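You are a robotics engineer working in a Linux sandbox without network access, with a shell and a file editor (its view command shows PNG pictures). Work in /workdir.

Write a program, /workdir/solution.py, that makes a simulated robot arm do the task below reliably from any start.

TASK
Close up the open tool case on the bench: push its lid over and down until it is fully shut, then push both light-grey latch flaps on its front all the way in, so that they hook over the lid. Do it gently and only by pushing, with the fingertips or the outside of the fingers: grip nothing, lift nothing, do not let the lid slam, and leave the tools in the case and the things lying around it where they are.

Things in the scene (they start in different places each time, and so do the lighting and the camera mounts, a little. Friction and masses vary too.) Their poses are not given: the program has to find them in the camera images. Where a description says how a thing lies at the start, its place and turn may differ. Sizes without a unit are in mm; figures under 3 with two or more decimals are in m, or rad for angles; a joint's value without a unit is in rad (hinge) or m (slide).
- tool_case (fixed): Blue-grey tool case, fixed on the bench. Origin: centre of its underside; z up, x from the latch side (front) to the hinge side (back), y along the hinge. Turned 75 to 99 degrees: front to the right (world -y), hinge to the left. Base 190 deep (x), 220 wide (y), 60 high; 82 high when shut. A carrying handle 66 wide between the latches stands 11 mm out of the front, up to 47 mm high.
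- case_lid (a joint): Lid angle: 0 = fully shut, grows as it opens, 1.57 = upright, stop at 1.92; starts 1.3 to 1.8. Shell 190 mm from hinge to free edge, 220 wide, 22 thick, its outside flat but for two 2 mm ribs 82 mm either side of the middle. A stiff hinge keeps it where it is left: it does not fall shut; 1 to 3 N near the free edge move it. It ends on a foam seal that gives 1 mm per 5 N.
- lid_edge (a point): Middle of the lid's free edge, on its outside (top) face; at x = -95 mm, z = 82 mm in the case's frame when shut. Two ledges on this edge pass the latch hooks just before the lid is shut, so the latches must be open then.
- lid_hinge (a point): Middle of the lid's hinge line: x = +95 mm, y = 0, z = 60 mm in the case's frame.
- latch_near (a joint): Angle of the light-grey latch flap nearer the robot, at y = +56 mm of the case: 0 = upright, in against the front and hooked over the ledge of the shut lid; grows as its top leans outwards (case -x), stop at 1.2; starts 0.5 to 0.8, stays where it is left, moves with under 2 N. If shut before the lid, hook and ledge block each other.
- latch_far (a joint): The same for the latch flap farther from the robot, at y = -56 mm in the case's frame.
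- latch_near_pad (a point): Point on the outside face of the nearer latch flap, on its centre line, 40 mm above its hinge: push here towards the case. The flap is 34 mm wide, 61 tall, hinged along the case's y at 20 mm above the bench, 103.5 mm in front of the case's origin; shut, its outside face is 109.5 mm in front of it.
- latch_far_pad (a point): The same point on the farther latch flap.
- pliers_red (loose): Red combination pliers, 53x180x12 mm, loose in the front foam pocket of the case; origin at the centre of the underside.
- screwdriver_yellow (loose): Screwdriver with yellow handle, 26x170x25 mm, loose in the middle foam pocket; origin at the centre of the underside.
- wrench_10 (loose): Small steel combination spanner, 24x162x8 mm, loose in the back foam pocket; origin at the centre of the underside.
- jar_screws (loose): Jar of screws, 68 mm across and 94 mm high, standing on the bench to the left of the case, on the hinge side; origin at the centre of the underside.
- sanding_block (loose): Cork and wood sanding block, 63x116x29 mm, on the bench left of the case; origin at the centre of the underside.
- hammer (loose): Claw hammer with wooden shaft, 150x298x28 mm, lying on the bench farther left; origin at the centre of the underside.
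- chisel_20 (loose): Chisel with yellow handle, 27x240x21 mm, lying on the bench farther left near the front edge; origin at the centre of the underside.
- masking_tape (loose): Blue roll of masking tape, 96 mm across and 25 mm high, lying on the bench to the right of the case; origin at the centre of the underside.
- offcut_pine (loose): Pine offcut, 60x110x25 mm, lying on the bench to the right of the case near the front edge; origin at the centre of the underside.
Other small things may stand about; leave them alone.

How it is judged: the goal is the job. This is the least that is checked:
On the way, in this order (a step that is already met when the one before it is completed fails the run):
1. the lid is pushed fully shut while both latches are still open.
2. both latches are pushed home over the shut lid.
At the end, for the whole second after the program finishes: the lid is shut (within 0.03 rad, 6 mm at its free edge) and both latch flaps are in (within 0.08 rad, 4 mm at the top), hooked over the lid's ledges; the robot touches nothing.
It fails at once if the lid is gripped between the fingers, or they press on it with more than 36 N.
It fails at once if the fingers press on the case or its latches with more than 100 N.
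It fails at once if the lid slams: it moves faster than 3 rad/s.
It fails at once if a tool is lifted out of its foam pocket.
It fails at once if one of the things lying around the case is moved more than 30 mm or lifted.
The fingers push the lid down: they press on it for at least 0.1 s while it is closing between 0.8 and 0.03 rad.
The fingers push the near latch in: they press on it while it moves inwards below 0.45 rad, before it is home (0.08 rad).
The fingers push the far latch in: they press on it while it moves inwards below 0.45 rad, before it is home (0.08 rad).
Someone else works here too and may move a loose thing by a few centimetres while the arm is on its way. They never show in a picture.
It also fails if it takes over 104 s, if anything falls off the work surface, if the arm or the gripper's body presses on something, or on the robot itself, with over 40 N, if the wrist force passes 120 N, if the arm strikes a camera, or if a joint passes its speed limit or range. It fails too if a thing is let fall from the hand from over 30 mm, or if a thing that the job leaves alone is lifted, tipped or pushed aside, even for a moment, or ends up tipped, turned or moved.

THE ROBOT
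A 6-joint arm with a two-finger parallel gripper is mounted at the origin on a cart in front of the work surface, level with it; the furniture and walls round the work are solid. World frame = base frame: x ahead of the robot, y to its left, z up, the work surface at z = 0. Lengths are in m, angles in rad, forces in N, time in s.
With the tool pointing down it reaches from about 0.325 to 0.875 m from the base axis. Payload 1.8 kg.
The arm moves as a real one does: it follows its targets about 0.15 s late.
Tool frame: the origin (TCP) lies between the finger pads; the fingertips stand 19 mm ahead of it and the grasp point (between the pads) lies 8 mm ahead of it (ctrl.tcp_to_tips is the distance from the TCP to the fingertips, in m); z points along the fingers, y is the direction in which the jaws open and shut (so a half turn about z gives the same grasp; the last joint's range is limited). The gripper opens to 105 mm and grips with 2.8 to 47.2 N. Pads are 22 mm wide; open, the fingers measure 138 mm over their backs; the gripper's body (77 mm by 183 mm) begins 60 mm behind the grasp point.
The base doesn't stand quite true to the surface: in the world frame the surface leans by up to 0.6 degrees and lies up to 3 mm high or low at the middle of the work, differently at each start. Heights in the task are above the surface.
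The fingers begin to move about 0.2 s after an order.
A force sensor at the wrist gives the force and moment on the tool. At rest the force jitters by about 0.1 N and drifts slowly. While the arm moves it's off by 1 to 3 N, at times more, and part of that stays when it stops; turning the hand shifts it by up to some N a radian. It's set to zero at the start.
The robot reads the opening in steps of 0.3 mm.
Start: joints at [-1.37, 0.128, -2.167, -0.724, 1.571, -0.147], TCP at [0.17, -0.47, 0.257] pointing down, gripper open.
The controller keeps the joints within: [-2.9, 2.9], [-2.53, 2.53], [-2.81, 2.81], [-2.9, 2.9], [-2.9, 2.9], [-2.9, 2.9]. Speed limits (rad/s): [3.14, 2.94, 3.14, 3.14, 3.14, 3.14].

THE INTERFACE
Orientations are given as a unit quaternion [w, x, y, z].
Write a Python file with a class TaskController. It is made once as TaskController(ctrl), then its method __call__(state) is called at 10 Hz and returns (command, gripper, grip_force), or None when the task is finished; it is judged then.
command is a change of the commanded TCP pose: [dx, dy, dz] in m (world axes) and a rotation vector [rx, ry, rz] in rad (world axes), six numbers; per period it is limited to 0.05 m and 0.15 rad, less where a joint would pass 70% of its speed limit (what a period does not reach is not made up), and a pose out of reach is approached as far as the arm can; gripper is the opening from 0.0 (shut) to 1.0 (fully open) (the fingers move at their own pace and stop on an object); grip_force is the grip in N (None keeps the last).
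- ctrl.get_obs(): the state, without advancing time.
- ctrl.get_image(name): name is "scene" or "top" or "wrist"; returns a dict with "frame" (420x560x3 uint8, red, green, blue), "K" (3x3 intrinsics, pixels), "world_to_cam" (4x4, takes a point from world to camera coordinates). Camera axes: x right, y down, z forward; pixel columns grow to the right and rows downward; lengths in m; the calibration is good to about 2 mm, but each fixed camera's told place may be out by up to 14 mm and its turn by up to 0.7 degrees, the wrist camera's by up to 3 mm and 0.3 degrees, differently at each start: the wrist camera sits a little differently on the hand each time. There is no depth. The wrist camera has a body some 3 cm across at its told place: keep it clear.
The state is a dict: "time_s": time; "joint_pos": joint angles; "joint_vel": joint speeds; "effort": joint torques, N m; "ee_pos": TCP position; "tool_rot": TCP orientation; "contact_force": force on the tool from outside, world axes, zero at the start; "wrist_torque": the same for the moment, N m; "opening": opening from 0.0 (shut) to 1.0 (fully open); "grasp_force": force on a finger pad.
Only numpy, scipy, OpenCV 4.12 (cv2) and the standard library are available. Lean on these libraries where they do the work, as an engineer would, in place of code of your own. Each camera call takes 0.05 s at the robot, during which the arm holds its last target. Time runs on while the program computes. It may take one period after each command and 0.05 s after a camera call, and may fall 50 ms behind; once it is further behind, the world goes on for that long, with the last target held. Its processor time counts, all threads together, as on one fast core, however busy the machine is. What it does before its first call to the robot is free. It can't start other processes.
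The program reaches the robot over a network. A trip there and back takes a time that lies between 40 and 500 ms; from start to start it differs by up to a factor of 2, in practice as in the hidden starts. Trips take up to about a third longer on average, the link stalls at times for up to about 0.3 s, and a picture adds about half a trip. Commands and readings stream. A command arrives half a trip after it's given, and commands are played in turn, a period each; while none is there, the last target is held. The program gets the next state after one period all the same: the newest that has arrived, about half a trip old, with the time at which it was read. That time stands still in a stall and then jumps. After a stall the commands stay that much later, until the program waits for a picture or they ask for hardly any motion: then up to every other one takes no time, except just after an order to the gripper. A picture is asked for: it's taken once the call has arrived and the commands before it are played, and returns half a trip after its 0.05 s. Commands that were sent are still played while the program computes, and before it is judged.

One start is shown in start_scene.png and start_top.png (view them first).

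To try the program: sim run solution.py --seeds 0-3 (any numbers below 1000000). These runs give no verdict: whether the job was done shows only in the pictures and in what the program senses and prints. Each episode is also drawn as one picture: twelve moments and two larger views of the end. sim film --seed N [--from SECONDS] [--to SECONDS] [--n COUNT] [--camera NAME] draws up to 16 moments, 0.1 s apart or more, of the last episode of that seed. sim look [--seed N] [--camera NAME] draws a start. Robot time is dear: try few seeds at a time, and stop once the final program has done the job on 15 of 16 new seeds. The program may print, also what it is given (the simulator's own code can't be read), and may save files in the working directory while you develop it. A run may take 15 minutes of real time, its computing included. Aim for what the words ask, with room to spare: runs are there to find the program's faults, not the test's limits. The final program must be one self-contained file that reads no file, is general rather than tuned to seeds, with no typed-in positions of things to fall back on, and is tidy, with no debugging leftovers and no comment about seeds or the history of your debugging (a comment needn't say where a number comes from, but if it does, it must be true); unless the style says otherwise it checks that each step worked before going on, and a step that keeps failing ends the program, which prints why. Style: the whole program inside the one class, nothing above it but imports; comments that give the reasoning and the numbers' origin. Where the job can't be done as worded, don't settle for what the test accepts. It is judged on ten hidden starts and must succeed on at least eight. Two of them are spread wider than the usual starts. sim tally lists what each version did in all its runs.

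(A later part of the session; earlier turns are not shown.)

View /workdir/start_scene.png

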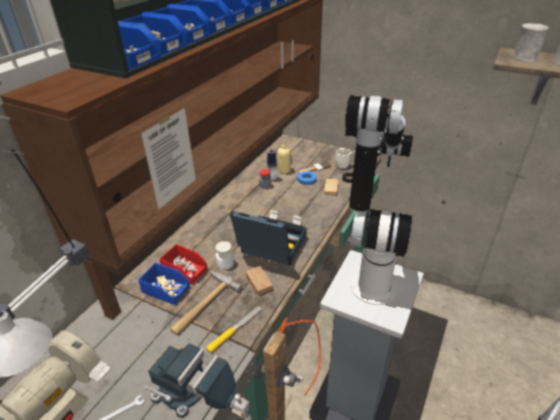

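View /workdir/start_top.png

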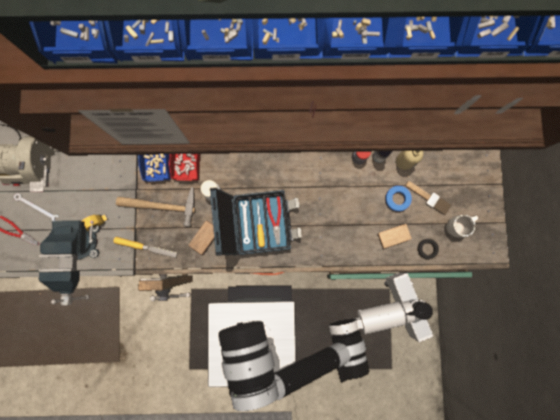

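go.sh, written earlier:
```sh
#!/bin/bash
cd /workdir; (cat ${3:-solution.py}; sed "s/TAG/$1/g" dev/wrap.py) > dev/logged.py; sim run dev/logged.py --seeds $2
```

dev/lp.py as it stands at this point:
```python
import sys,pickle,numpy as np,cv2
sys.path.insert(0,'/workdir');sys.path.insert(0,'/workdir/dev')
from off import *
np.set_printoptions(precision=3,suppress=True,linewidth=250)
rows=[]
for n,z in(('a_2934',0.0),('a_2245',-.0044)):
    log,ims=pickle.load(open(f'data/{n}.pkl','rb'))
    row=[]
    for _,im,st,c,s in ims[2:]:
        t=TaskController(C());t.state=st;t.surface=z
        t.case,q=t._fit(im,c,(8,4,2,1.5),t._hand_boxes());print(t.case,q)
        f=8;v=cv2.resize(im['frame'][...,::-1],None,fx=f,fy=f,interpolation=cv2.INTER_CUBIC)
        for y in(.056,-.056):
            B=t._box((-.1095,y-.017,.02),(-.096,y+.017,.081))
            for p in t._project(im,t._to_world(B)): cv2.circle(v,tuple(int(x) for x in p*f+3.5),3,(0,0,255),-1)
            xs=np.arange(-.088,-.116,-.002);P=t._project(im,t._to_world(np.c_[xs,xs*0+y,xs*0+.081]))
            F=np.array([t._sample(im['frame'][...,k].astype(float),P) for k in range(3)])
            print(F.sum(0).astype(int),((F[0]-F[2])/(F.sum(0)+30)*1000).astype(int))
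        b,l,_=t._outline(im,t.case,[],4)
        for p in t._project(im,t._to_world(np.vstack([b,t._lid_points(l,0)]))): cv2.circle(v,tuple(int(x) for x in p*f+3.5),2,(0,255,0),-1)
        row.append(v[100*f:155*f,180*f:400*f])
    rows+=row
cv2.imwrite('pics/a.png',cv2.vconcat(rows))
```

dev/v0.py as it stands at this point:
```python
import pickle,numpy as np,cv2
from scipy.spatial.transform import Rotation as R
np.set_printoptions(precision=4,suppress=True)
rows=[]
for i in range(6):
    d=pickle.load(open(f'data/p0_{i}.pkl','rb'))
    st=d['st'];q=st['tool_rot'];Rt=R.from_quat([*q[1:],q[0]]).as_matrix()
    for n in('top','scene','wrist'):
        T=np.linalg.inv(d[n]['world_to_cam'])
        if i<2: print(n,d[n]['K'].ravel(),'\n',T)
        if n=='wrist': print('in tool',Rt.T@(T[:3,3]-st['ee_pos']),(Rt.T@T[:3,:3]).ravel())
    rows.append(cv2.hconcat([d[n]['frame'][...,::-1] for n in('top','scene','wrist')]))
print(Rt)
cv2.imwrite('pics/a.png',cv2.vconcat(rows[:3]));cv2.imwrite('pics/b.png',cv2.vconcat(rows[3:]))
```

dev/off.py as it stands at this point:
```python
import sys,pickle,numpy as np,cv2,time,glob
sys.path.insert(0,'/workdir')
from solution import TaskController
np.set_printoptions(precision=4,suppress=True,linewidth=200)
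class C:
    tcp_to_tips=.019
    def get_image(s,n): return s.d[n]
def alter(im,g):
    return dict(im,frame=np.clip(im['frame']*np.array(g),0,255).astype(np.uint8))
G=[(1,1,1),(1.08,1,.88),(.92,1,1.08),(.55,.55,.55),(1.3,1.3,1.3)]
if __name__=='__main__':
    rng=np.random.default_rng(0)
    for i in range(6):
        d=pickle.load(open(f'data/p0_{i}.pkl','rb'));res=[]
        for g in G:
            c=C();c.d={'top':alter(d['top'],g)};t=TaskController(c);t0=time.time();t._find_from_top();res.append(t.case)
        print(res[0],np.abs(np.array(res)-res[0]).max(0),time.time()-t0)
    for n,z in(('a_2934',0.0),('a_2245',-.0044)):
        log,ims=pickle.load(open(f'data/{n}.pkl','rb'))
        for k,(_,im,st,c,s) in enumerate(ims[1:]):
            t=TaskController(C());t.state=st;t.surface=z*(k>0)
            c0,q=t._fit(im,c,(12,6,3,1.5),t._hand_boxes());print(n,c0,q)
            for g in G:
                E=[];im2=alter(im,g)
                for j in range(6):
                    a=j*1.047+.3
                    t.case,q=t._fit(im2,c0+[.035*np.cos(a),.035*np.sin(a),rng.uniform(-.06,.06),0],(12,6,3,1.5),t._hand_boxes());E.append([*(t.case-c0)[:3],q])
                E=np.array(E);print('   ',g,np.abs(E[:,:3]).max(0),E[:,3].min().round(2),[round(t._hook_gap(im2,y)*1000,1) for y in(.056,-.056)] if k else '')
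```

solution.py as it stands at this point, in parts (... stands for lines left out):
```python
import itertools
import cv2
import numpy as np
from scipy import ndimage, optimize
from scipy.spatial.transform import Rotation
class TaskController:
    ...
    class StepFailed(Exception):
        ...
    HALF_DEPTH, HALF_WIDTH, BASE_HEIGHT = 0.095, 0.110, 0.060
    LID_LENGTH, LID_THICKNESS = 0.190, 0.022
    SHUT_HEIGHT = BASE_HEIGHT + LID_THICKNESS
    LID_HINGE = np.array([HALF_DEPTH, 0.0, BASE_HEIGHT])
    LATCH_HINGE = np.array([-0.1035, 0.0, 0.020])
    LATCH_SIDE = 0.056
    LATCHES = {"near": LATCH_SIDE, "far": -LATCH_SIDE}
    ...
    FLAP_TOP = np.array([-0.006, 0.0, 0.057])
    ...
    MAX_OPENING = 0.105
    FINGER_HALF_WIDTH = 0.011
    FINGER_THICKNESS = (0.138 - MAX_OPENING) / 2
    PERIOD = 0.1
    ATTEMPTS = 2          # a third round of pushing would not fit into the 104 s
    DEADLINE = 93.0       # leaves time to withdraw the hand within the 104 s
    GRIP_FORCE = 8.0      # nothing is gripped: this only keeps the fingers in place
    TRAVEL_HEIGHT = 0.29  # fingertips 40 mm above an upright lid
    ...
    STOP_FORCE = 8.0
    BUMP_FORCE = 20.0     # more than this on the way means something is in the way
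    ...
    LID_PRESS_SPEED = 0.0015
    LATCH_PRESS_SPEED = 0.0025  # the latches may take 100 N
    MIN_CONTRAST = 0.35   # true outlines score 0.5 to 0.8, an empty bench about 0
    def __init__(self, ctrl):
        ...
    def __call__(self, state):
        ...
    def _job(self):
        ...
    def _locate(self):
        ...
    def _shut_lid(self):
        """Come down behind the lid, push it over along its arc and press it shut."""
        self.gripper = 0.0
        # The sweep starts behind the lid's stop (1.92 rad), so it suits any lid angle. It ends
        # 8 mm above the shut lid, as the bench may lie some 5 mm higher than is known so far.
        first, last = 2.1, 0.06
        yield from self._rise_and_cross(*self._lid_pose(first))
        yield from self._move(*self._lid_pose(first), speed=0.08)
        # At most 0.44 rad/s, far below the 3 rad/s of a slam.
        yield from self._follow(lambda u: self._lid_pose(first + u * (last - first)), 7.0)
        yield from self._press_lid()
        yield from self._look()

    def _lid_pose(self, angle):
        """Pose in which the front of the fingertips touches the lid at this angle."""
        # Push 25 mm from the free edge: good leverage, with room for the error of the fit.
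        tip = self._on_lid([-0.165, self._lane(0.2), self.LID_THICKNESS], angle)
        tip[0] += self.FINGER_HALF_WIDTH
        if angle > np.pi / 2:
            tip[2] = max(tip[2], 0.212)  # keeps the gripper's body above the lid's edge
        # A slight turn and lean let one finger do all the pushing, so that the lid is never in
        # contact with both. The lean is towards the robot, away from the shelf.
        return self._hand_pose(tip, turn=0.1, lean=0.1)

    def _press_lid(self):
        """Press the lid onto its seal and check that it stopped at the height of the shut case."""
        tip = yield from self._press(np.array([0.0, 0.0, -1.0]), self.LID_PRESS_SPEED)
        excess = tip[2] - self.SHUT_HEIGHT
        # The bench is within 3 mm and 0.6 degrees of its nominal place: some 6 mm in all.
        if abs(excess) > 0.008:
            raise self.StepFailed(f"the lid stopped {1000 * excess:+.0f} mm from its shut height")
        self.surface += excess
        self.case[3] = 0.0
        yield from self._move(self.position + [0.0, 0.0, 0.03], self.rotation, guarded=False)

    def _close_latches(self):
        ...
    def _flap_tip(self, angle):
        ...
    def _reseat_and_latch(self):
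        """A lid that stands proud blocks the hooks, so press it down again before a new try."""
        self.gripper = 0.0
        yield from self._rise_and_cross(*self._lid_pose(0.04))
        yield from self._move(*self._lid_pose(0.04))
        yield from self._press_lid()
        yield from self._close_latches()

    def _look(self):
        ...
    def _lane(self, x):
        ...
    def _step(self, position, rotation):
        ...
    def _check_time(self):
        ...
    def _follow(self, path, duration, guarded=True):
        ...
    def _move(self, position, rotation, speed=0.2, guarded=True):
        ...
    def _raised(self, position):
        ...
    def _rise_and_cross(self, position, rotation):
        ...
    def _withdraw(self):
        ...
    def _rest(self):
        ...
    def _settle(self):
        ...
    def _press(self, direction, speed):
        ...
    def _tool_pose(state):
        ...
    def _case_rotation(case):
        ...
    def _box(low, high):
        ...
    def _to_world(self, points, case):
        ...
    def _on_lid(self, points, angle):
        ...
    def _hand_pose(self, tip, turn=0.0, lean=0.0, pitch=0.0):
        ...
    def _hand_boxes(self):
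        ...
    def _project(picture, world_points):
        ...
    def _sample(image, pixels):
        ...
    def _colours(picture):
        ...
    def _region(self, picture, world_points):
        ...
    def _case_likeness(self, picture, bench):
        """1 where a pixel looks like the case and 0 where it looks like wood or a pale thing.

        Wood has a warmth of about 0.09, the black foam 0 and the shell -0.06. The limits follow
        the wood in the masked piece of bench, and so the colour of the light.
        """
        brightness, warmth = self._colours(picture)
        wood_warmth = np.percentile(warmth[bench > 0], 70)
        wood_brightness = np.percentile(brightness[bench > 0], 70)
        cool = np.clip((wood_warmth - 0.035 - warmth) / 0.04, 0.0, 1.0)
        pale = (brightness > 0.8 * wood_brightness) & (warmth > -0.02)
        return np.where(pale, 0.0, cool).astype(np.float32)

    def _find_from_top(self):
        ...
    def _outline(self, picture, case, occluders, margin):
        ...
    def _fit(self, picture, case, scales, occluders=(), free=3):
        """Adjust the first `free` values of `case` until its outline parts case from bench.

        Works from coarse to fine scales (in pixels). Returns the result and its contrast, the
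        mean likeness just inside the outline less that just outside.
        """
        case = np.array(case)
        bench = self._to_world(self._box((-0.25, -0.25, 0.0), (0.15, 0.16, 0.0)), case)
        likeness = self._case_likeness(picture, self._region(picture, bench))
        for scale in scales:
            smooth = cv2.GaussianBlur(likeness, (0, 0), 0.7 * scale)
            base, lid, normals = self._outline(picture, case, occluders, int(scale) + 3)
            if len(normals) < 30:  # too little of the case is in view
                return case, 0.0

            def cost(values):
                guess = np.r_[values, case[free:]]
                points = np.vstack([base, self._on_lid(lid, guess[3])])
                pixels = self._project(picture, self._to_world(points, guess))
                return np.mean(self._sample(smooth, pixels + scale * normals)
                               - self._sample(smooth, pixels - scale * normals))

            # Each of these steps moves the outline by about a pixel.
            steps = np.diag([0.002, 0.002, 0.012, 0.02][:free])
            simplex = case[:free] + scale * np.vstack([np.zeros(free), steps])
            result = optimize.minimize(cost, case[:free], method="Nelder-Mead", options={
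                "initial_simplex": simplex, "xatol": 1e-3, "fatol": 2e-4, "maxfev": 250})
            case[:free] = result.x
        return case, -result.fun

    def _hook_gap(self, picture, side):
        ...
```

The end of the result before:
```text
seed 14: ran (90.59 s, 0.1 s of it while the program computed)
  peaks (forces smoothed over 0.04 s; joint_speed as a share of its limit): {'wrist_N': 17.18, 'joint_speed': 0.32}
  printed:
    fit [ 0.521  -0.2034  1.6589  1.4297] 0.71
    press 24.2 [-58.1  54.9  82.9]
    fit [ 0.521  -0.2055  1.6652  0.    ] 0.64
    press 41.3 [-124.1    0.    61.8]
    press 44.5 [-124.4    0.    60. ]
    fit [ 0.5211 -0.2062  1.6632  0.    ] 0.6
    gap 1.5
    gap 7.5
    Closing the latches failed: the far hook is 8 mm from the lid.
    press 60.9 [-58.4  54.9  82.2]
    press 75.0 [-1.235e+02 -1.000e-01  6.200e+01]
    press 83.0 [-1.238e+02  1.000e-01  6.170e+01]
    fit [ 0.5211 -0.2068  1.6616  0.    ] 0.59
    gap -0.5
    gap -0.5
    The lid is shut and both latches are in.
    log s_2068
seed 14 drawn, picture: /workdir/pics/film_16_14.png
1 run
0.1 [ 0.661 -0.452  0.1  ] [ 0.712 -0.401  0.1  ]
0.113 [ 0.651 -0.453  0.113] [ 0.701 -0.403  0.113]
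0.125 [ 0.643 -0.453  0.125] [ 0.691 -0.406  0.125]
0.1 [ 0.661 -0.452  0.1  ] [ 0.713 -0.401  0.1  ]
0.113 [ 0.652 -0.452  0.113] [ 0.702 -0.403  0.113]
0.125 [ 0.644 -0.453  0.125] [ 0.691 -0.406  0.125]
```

```bash
cd /workdir; mkdir -p looks; time (for s in $(seq 100 159); do p=$(sim look --seed $s --camera top | awk '{print $2}'); mv $p looks/$s.png; done)
cat > dev/spread.py <<'E'
import sys,glob,pickle,numpy as np,cv2
sys.path.insert(0,'/workdir');sys.path.insert(0,'/workdir/dev')
from off import *
ref=pickle.load(open('data/p0_4.pkl','rb'))['top']
g=lambda f:cv2.GaussianBlur(cv2.cvtColor(f,cv2.COLOR_RGB2GRAY),(0,0),1.5).astype(np.float32)
mask=np.zeros((420,560),np.uint8);mask[160:275,10:215]=1;mask[160:275,350:530]=1;mask[255:275,10:530]=1
out=[];V=[]
for f in sorted(glob.glob('looks/*.png')):
    fr=cv2.imread(f)[...,::-1].copy()
    r=cv2.matchTemplate(g(fr),g(ref['frame'])[190:290,30:135],cv2.TM_CCOEFF_NORMED);l=cv2.minMaxLoc(r)[3]
    W=np.float32([[1,0,30-l[0]],[0,1,190-l[1]]])
    try: _,W=cv2.findTransformECC(g(fr),g(ref['frame']),W,cv2.MOTION_EUCLIDEAN,(3,60,1e-5),mask,3)
    except cv2.error: pass
    fr=cv2.warpAffine(fr,W,(560,420))
    c=C();c.d={'top':dict(ref,frame=fr)};t=TaskController(c);t._find_from_top();q=t._fit(c.d['top'],t.case,(1.5,),free=4)[1]
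    out.append([*t.case,q]);im=c.d['top'];v=fr[...,::-1].copy()
    b,l,n=t._outline(im,t.case,[],4)
    for p in t._project(im,t._to_world(np.vstack([b,t._on_lid(l,t.case[3])]),t.case)): v[int(round(p[1])),int(round(p[0]))]=(0,255,0)
    v=v[140:280,210:430].copy();cv2.putText(v,f[6:9],(2,135),0,.4,(0,0,255));V.append(v)
o=np.array(out);print(o.min(0),o.max(0));yaw=o[:,2]
lid=o[:,0]+.2*np.cos(yaw);lat=o[:,0]-.2*np.cos(yaw)
for k in np.argsort(-lid)[:5]: print('lid',100+k,o[k],lid[k])
for k in np.argsort(-lat)[:5]: print('latch',100+k,o[k],lat[k])
print(np.sort(o[:,0]))
cv2.imwrite('pics/a.png',cv2.vconcat([cv2.hconcat(V[i:i+6]) for i in range(0,60,6)]))
E
python3 dev/spread.py
```

View /workdir/pics/a.png

```text
[ 0.3962 -0.3255  1.3188 -0.1651  0.4451] [ 0.5409 -0.0217  1.712   1.7786  0.7702]
lid 145 [ 0.5409 -0.1786  1.3283  1.3619  0.6981] 0.5889489824195258
lid 141 [ 0.5103 -0.2015  1.3818  1.4434  0.7613] 0.5478457295734093
lid 157 [ 0.5064 -0.1768  1.3984  1.7109  0.7303] 0.5407290716814425
lid 118 [ 0.5033 -0.1597  1.3966  1.5333  0.718 ] 0.5379690441319974
lid 117 [ 0.5137 -0.1094  1.4584  1.617   0.7359] 0.5361403282599947
latch 148 [ 0.5303 -0.1515  1.588   1.7607  0.7442] 0.5337253038762495
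latch 124 [ 0.5231 -0.0217  1.623   1.5955  0.7366] 0.5335736976044809
latch 120 [ 0.5291 -0.1756  1.5716  1.5526  0.7305] 0.5292018999414659
latch 100 [ 0.532  -0.1333  1.5561  1.468   0.4451] 0.5290874177718036
latch 146 [ 0.5238 -0.2175  1.5491  1.6133  0.7008] 0.5194313181978778
[0.3962 0.3964 0.4039 0.4077 0.4117 0.4179 0.4186 0.4233 0.4238 0.4346 0.438  0.4388 0.4408 0.4437 0.4463 0.4473 0.449  0.4493 0.4498 0.4552 0.4569 0.4615 0.4631 0.4635 0.4706 0.4745 0.4746 0.4762
 0.4781 0.4786 0.4801 0.4806 0.4823 0.4824 0.4837 0.4883 0.4892 0.4938 0.4943 0.496  0.4975 0.4982 0.4993 0.4996 0.5008 0.5031 0.5033 0.5044 0.5063 0.5064 0.5067 0.5103 0.5136 0.5137 0.5231 0.5238
 0.5291 0.5303 0.532  0.5409]

real	8m55.808s
user	0m4.650s
sys	0m1.844s
```

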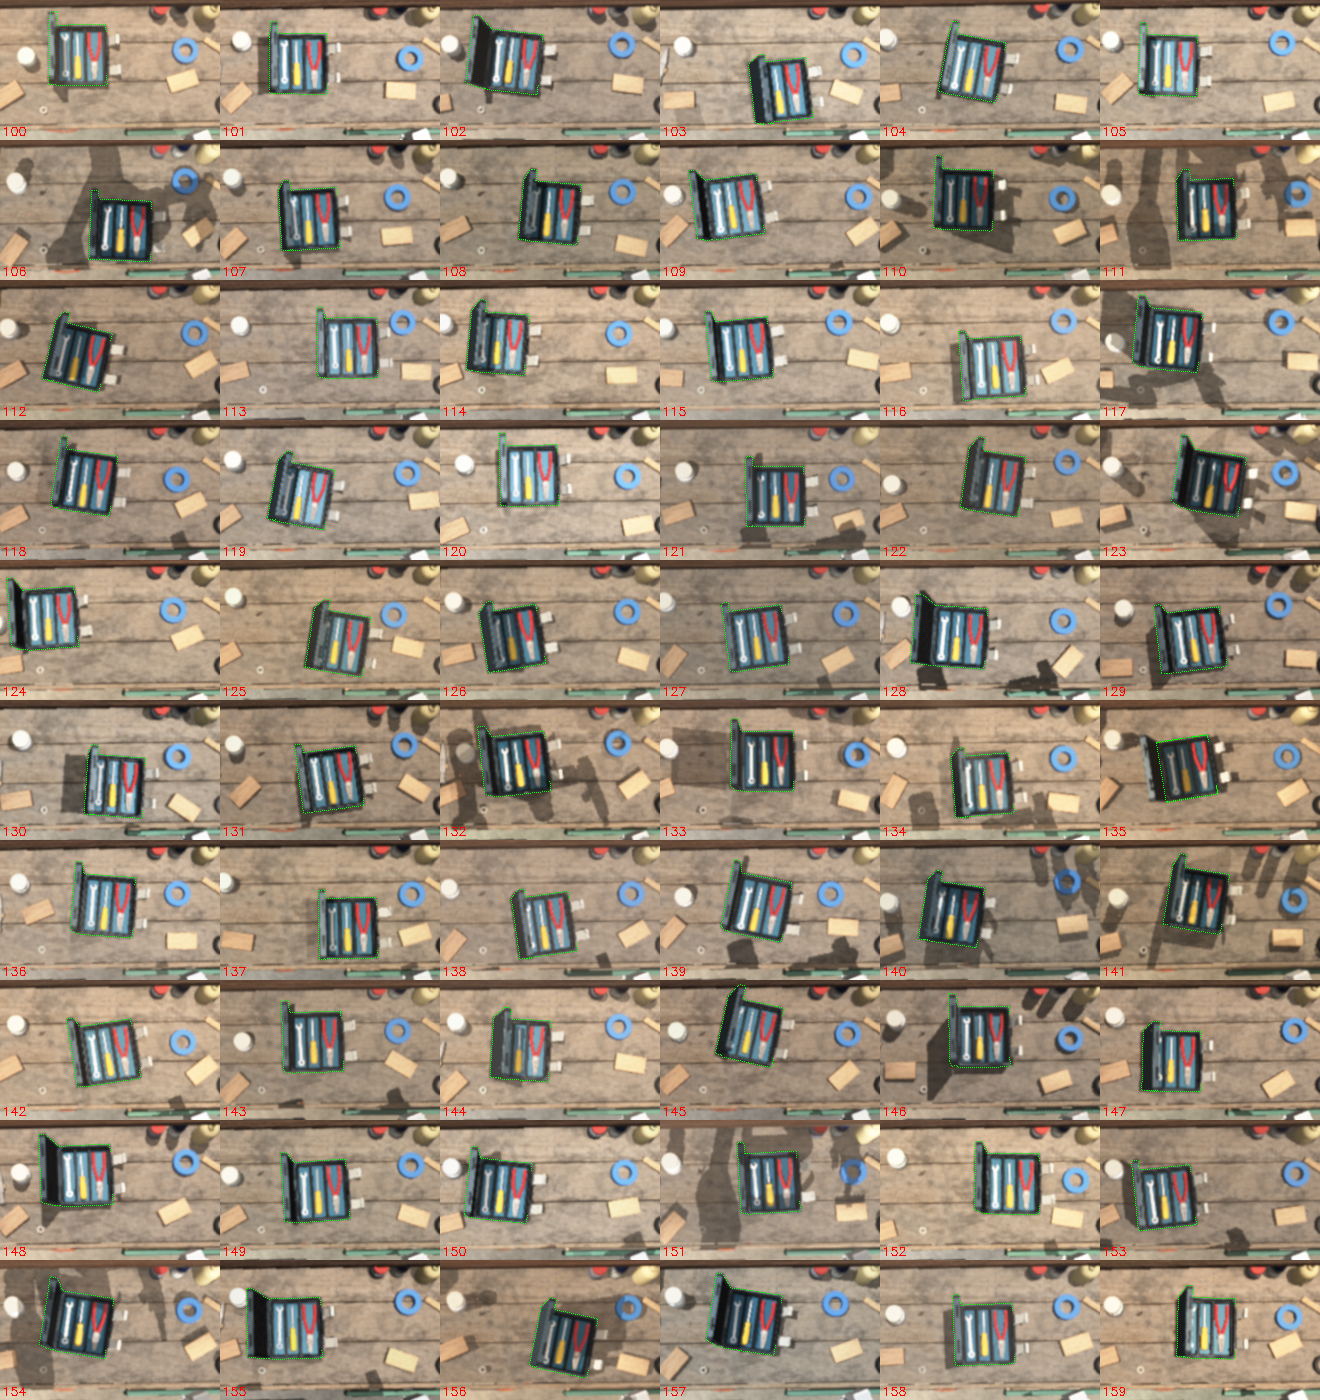

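```bash
cd /workdir; python3 - <<'E'
import sys,pickle,numpy as np,cv2
sys.path.insert(0,'/workdir');sys.path.insert(0,'/workdir/dev')
from off import *
ref=pickle.load(open('data/p0_4.pkl','rb'))['top'];V=[]
for s in(135,100,144,122):
    fr=cv2.imread(f'looks/{s}.png')[...,::-1].copy();im=dict(ref,frame=fr);t=TaskController(C())
    bench=t._region(im,t._box((.27,-.6,0),(.66,.5,0)));L=t._case_likeness(im,bench);b,w=t._colours(im);print(np.percentile(w[bench>0],70),np.percentile(b[bench>0],70))
    V.append(cv2.vconcat([x[130:270,220:370] for x in(fr[...,::-1],cv2.cvtColor((L*255).astype(np.uint8),8),cv2.applyColorMap(np.clip(128+w*600,0,255).astype(np.uint8),2))]))
cv2.imwrite('pics/a.png',cv2.resize(cv2.hconcat(V),None,fx=3,fy=3))
E
```

View /workdir/pics/a.png

```text
0.120378494 448.6934
0.102245495 516.22406
0.095649496 514.3151
0.09517716 422.98508
```

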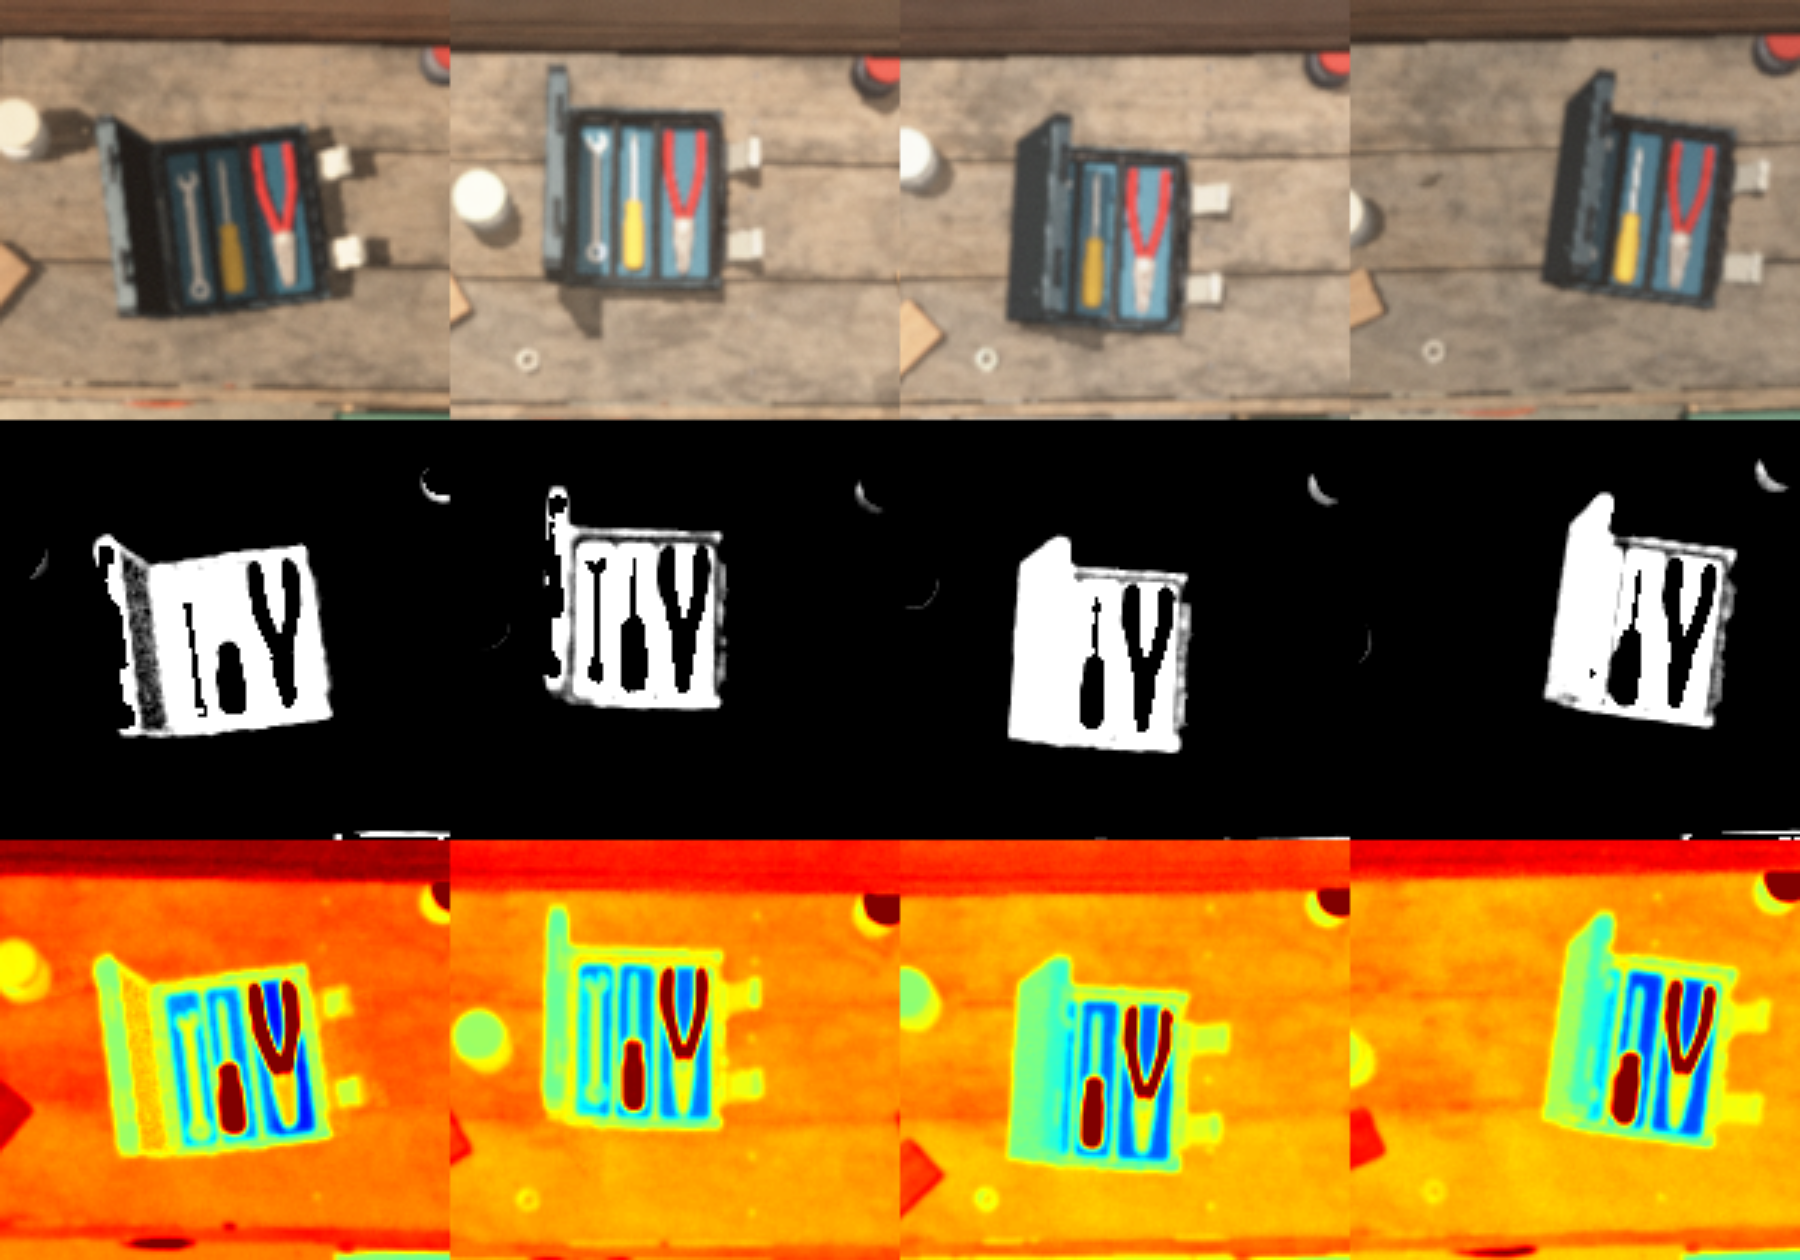

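```bash
cd /workdir; python3 - <<'E'
s=open('solution.py').read()
def rep(a,b):
    global s
    assert s.count(a)==1,a
    s=s.replace(a,b)
rep("""        pale = (brightness > 0.8 * wood_brightness) & (warmth > -0.02)
""","""        # Flaps, the jar and burnt-out wood are cooler than wood too, but brighter and not blue.
        pale = (brightness > wood_brightness) & (warmth > wood_warmth - 0.11)
""")
rep("""            case[:free] = result.x
""","""            case[:free] = result.x
            if free == 4:  # the lid is only fitted while it stands open, at most at its stop
                case[3] = np.clip(case[3], 1.1, 1.92)
""")
rep("""        # contact with both. The lean is towards the robot, away from the shelf.
        return self._hand_pose(tip, turn=0.1, lean=0.1)
""","""        # contact with both. The lean is towards the robot; near the shelf it grows, which takes
        # the far end of the gripper's body another 17 mm away from it.
        lean = np.interp(self._to_world(tip, self.case)[0], [0.47, 0.52], [0.1, 0.3])
        tip[2] += self.FINGER_THICKNESS * np.sin(lean)  # the lower finger's corner hangs this low
        return self._hand_pose(tip, turn=0.1, lean=lean)
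""")
rep("""        excess = tip[2] - self.SHUT_HEIGHT
""","""        lean = abs(self.rotation.apply([0.0, 1.0, 0.0])[2])
        excess = tip[2] - self.FINGER_THICKNESS * lean - self.SHUT_HEIGHT
""")
rep("""        lean = abs(self.rotation.apply([0.0, 1.0, 0.0])[2])
        excess = tip[2] - self.FINGER_THICKNESS * lean - self.SHUT_HEIGHT
""","""        corner = abs(self.rotation.apply([0.0, self.FINGER_THICKNESS, 0.0])[2])
        # The stop is felt with the seal squeezed by about 1 mm (5 N per mm).
        excess = tip[2] - corner + 0.001 - self.SHUT_HEIGHT
""")
rep("first, last = 2.1, 0.06","first, last = 2.1, 0.05")
rep("""        yield from self._rise_and_cross(*self._lid_pose(0.04))
        yield from self._move(*self._lid_pose(0.04))
""","""        above = self._lid_pose(0.03)  # 5 mm above the lid, whose height is known by now
        yield from self._rise_and_cross(*above)
        yield from self._move(*above)
""")
open('solution.py','w').write(s)
E
sed -i "s/for n,z in((.*/for n,z in [(f[5:-4],pickle.load(open(f,'rb'))[0][-1][3]) for f in glob.glob('data\/b_*')]+[('a_2245',-.0044)]:/; s/for j in range(6)/for j in range(0,6,2)/; s/round(t._hook_gap(im2,y)\*1000,1)/round(float(t._hook_gap(im2,y))*1000,1)/" dev/off.py
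python3 dev/spread.py | head -1; python3 dev/off.py
```

```text
[ 0.3961 -0.3256  1.3203  1.1     0.5391] [ 0.541  -0.0217  1.7067  1.7808  0.7733]
[ 0.4423 -0.1395  1.3754  1.3112] [0.0002 0.0004 0.0019 0.0016] 0.8324422836303711
[ 0.448  -0.2384  1.5571  1.4647] [0.0001 0.0001 0.0004 0.0001] 0.7808701992034912
[ 0.4706 -0.2752  1.3637  1.7658] [0.0001 0.0005 0.0051 0.0049] 0.7378835678100586
[ 0.4646 -0.293   1.3181  1.7115] [0.     0.0002 0.0008 0.0014] 0.759056806564331
[ 0.4297 -0.1418  1.4288  1.4884] [0.0001 0.0004 0.0028 0.0041] 0.7073147296905518
[ 0.4728 -0.1013  1.3448  1.7478] [0.0003 0.0008 0.0014 0.0083] 0.5930891036987305
b_1741 [ 0.4316 -0.171   1.5626  1.7024] 0.7148169279098511
    (1, 1, 1) [0.     0.0001 0.0003] 0.71 
    (1.08, 1, 0.88) [0.     0.0001 0.0006] 0.71 
    (0.92, 1, 1.08) [0.     0.0001 0.0006] 0.71 
    (0.55, 0.55, 0.55) [0.     0.0001 0.0007] 0.71 
    (1.3, 1.3, 1.3) [0.0001 0.0006 0.0008] 0.69 
b_1741 [ 0.4318 -0.1733  1.5635  0.    ] 0.610422670841217
    (1, 1, 1) [0.     0.0001 0.0011] 0.61 [16.5, 16.0]
    (1.08, 1, 0.88) [0.     0.0001 0.0004] 0.61 [17.5, 16.0]
    (0.92, 1, 1.08) [0.0001 0.0005 0.0027] 0.6 [16.0, 16.0]
    (0.55, 0.55, 0.55) [0.0001 0.0004 0.0018] 0.6 [17.0, 16.0]
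    (1.3, 1.3, 1.3) [0.0003 0.0015 0.003 ] 0.58 [16.0, 14.5]
b_1741 [ 0.4318 -0.174   1.5613  0.    ] 0.586472749710083
    (1, 1, 1) [0.0001 0.0001 0.0027] 0.58 [1.0, 0.0]
    (1.08, 1, 0.88) [0.    0.    0.001] 0.59 [1.0, 1.5]
    (0.92, 1, 1.08) [0.0002 0.     0.0004] 0.58 [1.0, 0.0]
    (0.55, 0.55, 0.55) [0.0001 0.0001 0.0021] 0.58 [0.5, 0.0]
    (1.3, 1.3, 1.3) [0.0002 0.     0.0001] 0.56 [1.5, 0.0]
b_2187 [ 0.4589 -0.2156  1.4113  1.5524] 0.6847245693206787
    (1, 1, 1) [0.     0.0001 0.0004] 0.68 
    (1.08, 1, 0.88) [0.     0.     0.0005] 0.69 
    (0.92, 1, 1.08) [0.0001 0.0001 0.0006] 0.68 
    (0.55, 0.55, 0.55) [0.     0.0001 0.0004] 0.68 
    (1.3, 1.3, 1.3) [0.0002 0.0013 0.0019] 0.6 
b_2187 [ 0.4587 -0.2179  1.4172  0.    ] 0.6582239270210266
    (1, 1, 1) [0.     0.0001 0.0008] 0.66 [16.5, 10.0]
    (1.08, 1, 0.88) [0.0001 0.0001 0.0004] 0.66 [18.0, 10.0]
    (0.92, 1, 1.08) [0.     0.0001 0.001 ] 0.65 [10.0, 9.5]
    (0.55, 0.55, 0.55) [0.     0.0001 0.0007] 0.65 [17.0, 10.0]
    (1.3, 1.3, 1.3) [0.0002 0.0013 0.0105] 0.54 [16.0, 8.0]
b_2187 [ 0.4586 -0.2187  1.4141  0.    ] 0.6259961724281311
    (1, 1, 1) [0.     0.     0.0005] 0.62 [1.0, 1.0]
    (1.08, 1, 0.88) [0.     0.0001 0.0012] 0.63 [1.5, 1.5]
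    (0.92, 1, 1.08) [0.     0.     0.0004] 0.62 [1.0, 0.5]
    (0.55, 0.55, 0.55) [0.     0.     0.0004] 0.62 [1.0, 13.5]
    (1.3, 1.3, 1.3) [0.0002 0.0017 0.0038] 0.55 [0.0, -0.5]
b_1224 [ 0.464  -0.1202  1.3195  1.6192] 0.6451933979988098
    (1, 1, 1) [0.     0.     0.0002] 0.64 
    (1.08, 1, 0.88) [0.0001 0.     0.0002] 0.64 
    (0.92, 1, 1.08) [0.     0.0001 0.0001] 0.64 
    (0.55, 0.55, 0.55) [0.0001 0.0001 0.0005] 0.64 
    (1.3, 1.3, 1.3) [0.     0.     0.0003] 0.64 
b_1224 [ 0.4634 -0.1218  1.3264  0.    ] 0.6564019322395325
    (1, 1, 1) [0.     0.0001 0.0006] 0.65 [16.0, 16.0]
    (1.08, 1, 0.88) [0.0001 0.0004 0.0036] 0.65 [16.0, 16.0]
    (0.92, 1, 1.08) [0.0001 0.0001 0.0006] 0.65 [15.5, 16.0]
    (0.55, 0.55, 0.55) [0.0001 0.0005 0.0057] 0.65 [16.0, 15.5]
    (1.3, 1.3, 1.3) [0.     0.0001 0.0004] 0.65 [16.0, 16.0]
b_1224 [ 0.4634 -0.1222  1.3242  0.    ] 0.6377407312393188
    (1, 1, 1) [0.     0.0002 0.0009] 0.63 [0.5, 0.0]
    (1.08, 1, 0.88) [0.     0.0001 0.0007] 0.64 [0.5, 0.5]
    (0.92, 1, 1.08) [0.0001 0.     0.0008] 0.63 [0.5, 0.0]
    (0.55, 0.55, 0.55) [0.     0.0001 0.001 ] 0.63 [0.5, 0.0]
    (1.3, 1.3, 1.3) [0.     0.0001 0.0012] 0.63 [0.5, 0.5]
b_824 [ 0.493  -0.0812  1.5252  1.5274] 0.7845160961151123
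    (1, 1, 1) [0.0001 0.     0.0002] 0.78 
    (1.08, 1, 0.88) [0.     0.     0.0003] 0.78 
    (0.92, 1, 1.08) [0.0001 0.0001 0.0002] 0.78 
    (0.55, 0.55, 0.55) [0.     0.     0.0002] 0.78 
    (1.3, 1.3, 1.3) [0.0001 0.0001 0.0002] 0.78 
b_824 [ 0.4927 -0.0819  1.5302  0.    ] 0.7369768023490906
    (1, 1, 1) [0.     0.     0.0004] 0.73 [16.5, 17.0]
    (1.08, 1, 0.88) [0.     0.0001 0.0005] 0.74 [16.5, 18.5]
    (0.92, 1, 1.08) [0.     0.0001 0.0007] 0.73 [16.0, 17.0]
    (0.55, 0.55, 0.55) [0.0001 0.0001 0.0006] 0.73 [16.5, 17.0]
    (1.3, 1.3, 1.3) [0.0001 0.0001 0.0004] 0.72 [16.5, 17.0]
b_824 [ 0.4927 -0.0822  1.5306  0.    ] 0.7079127430915833
    (1, 1, 1) [0.0001 0.0001 0.0004] 0.7 [1.5, 1.5]
    (1.08, 1, 0.88) [0.0001 0.0003 0.0008] 0.71 [1.0, 1.5]
    (0.92, 1, 1.08) [0.     0.0002 0.0009] 0.7 [1.0, 1.5]
    (0.55, 0.55, 0.55) [0.0001 0.0001 0.0004] 0.7 [1.0, 1.5]
    (1.3, 1.3, 1.3) [0.     0.0002 0.0004] 0.69 [1.0, 1.5]
a_2245 [ 0.4475 -0.2213  1.5504  1.4732] 0.6534497737884521
    (1, 1, 1) [0.0001 0.0001 0.0005] 0.65 
    (1.08, 1, 0.88) [0.     0.0002 0.0006] 0.66 
    (0.92, 1, 1.08) [0.0001 0.     0.0008] 0.65 
    (0.55, 0.55, 0.55) [0.     0.0001 0.0005] 0.65 
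    (1.3, 1.3, 1.3) [0.0005 0.0007 0.004 ] 0.58 
a_2245 [ 0.4474 -0.2215  1.548   0.    ] 0.7646309733390808
    (1, 1, 1) [0.     0.0001 0.0004] 0.76 [17.0, 17.0]
    (1.08, 1, 0.88) [0.0001 0.0002 0.0013] 0.77 [17.0, 17.0]
    (0.92, 1, 1.08) [0.     0.0001 0.0013] 0.76 [17.5, 17.0]
    (0.55, 0.55, 0.55) [0.     0.0001 0.0004] 0.76 [17.5, 17.5]
    (1.3, 1.3, 1.3) [0.0001 0.0005 0.0006] 0.67 [17.0, 16.5]
a_2245 [ 0.4473 -0.2212  1.549   0.    ] 0.744138777256012
    (1, 1, 1) [0.0001 0.     0.0005] 0.74 [3.0, 2.5]
    (1.08, 1, 0.88) [0.0001 0.     0.0008] 0.75 [2.5, 2.5]
    (0.92, 1, 1.08) [0.0001 0.0001 0.0007] 0.74 [3.0, 2.5]
    (0.55, 0.55, 0.55) [0.     0.     0.0009] 0.74 [3.0, 2.5]
    (1.3, 1.3, 1.3) [0.0001 0.0003 0.0023] 0.66 [2.5, 2.0]
```

```bash
cd /workdir; python3 - <<'E'
s=open('solution.py').read()
def rep(a,b):
    global s
    assert s.count(a)==1,a
    s=s.replace(a,b)
rep("""        return np.where(pale, 0.0, cool).astype(np.float32)
""","""        # Unlit foam is too dark to have a reliable colour; wood in shadow is about twice as bright.
        black = brightness < 0.18 * wood_brightness
        return np.select([black, pale], [1.0, 0.0], cool).astype(np.float32)
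""")
open('solution.py','w').write(s)
E
python3 dev/spread.py | head -1; dev/go.sh c 145,135,103,113; python3 dev/sum.py c
```

View /workdir/pics/a.png

View /workdir/pics/b.png

```text
[ 0.3961 -0.3256  1.3203  1.1     0.5391] [ 0.541  -0.0217  1.7067  1.7807  0.7733]
seed 145: ran (58.28 s, 0.19 s of it while the program computed)
  peaks (forces smoothed over 0.04 s; joint_speed as a share of its limit): {'wrist_N': 13.77, 'joint_speed': 0.34}
  printed:
    fit [ 0.5437 -0.1674  1.33    1.3695] 0.78
    press 24.8 [-58.4  54.5  82.8]
    fit [ 0.5433 -0.1682  1.3345  0.    ] 0.76
    press 41.4 [-125.8   -0.2   61.8]
    press 48.7 [-126.2    0.2   61.3]
    fit [ 0.5433 -0.1682  1.3331  0.    ] 0.75
    gap 2.0
    gap 3.0
    The lid is shut and both latches are in.
    log c_1682
seed 135: ran (56.71 s, 0.12 s of it while the program computed)
  peaks (forces smoothed over 0.04 s; joint_speed as a share of its limit): {'wrist_N': 14.54, 'joint_speed': 0.34}
  printed:
    fit [ 0.4872 -0.1626  1.7072  1.7771] 0.58
    press 24.1 [-58.3  20.1  82.6]
    fit [ 0.4879 -0.1664  1.7164  0.    ] 0.45
    press 41.5 [-1.222e+02  1.000e-01  6.180e+01]
    press 49.7 [-1.226e+02  1.000e-01  6.180e+01]
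    fit [ 0.4881 -0.167   1.7136  0.    ] 0.46
    gap -1.0
    gap -1.5
    The lid is shut and both latches are in.
    log c_1670
seed 103: ran (9.25 s, 0.27 s of it while the program computed)
  peaks (forces smoothed over 0.04 s; joint_speed as a share of its limit): {'wrist_N': 0.56, 'joint_speed': 0.16}
  printed:
    fit [ 0.3684 -0.2652  1.8013  1.434 ] 0.12
    Finding the case failed: the wrist picture does not show the case as expected.
    fit [ 0.3689 -0.2661  1.8049  1.4393] 0.12
    Finding the case failed: the wrist picture does not show the case as expected.
    Giving up after 2 attempts; the job could not be finished.
    log c_2632
seed 113: ran (55.2 s, 0.17 s of it while the program computed)
  peaks (forces smoothed over 0.04 s; joint_speed as a share of its limit): {'wrist_N': 14.37, 'joint_speed': 0.3}
  printed:
    fit [ 0.4801 -0.3207  1.549   1.6818] 0.69
    press 22.4 [-58.4  44.3  83.8]
    fit [ 0.4802 -0.3227  1.5579  0.    ] 0.58
    press 39.8 [-1.214e+02 -1.000e-01  6.170e+01]
    press 48.5 [-121.     0.2   61.7]
    fit [ 0.4802 -0.3232  1.5566  0.    ] 0.56
    gap 1.5
    gap 1.0
    The lid is shut and both latches are in.
    log c_3232
seed 103 drawn, picture: /workdir/pics/film_20_103.png
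seed 113 drawn, picture: /workdir/pics/film_20_113.png
seed 135 drawn, picture: /workdir/pics/film_20_135.png
seed 145 drawn, picture: /workdir/pics/film_20_145.png
4 run
```

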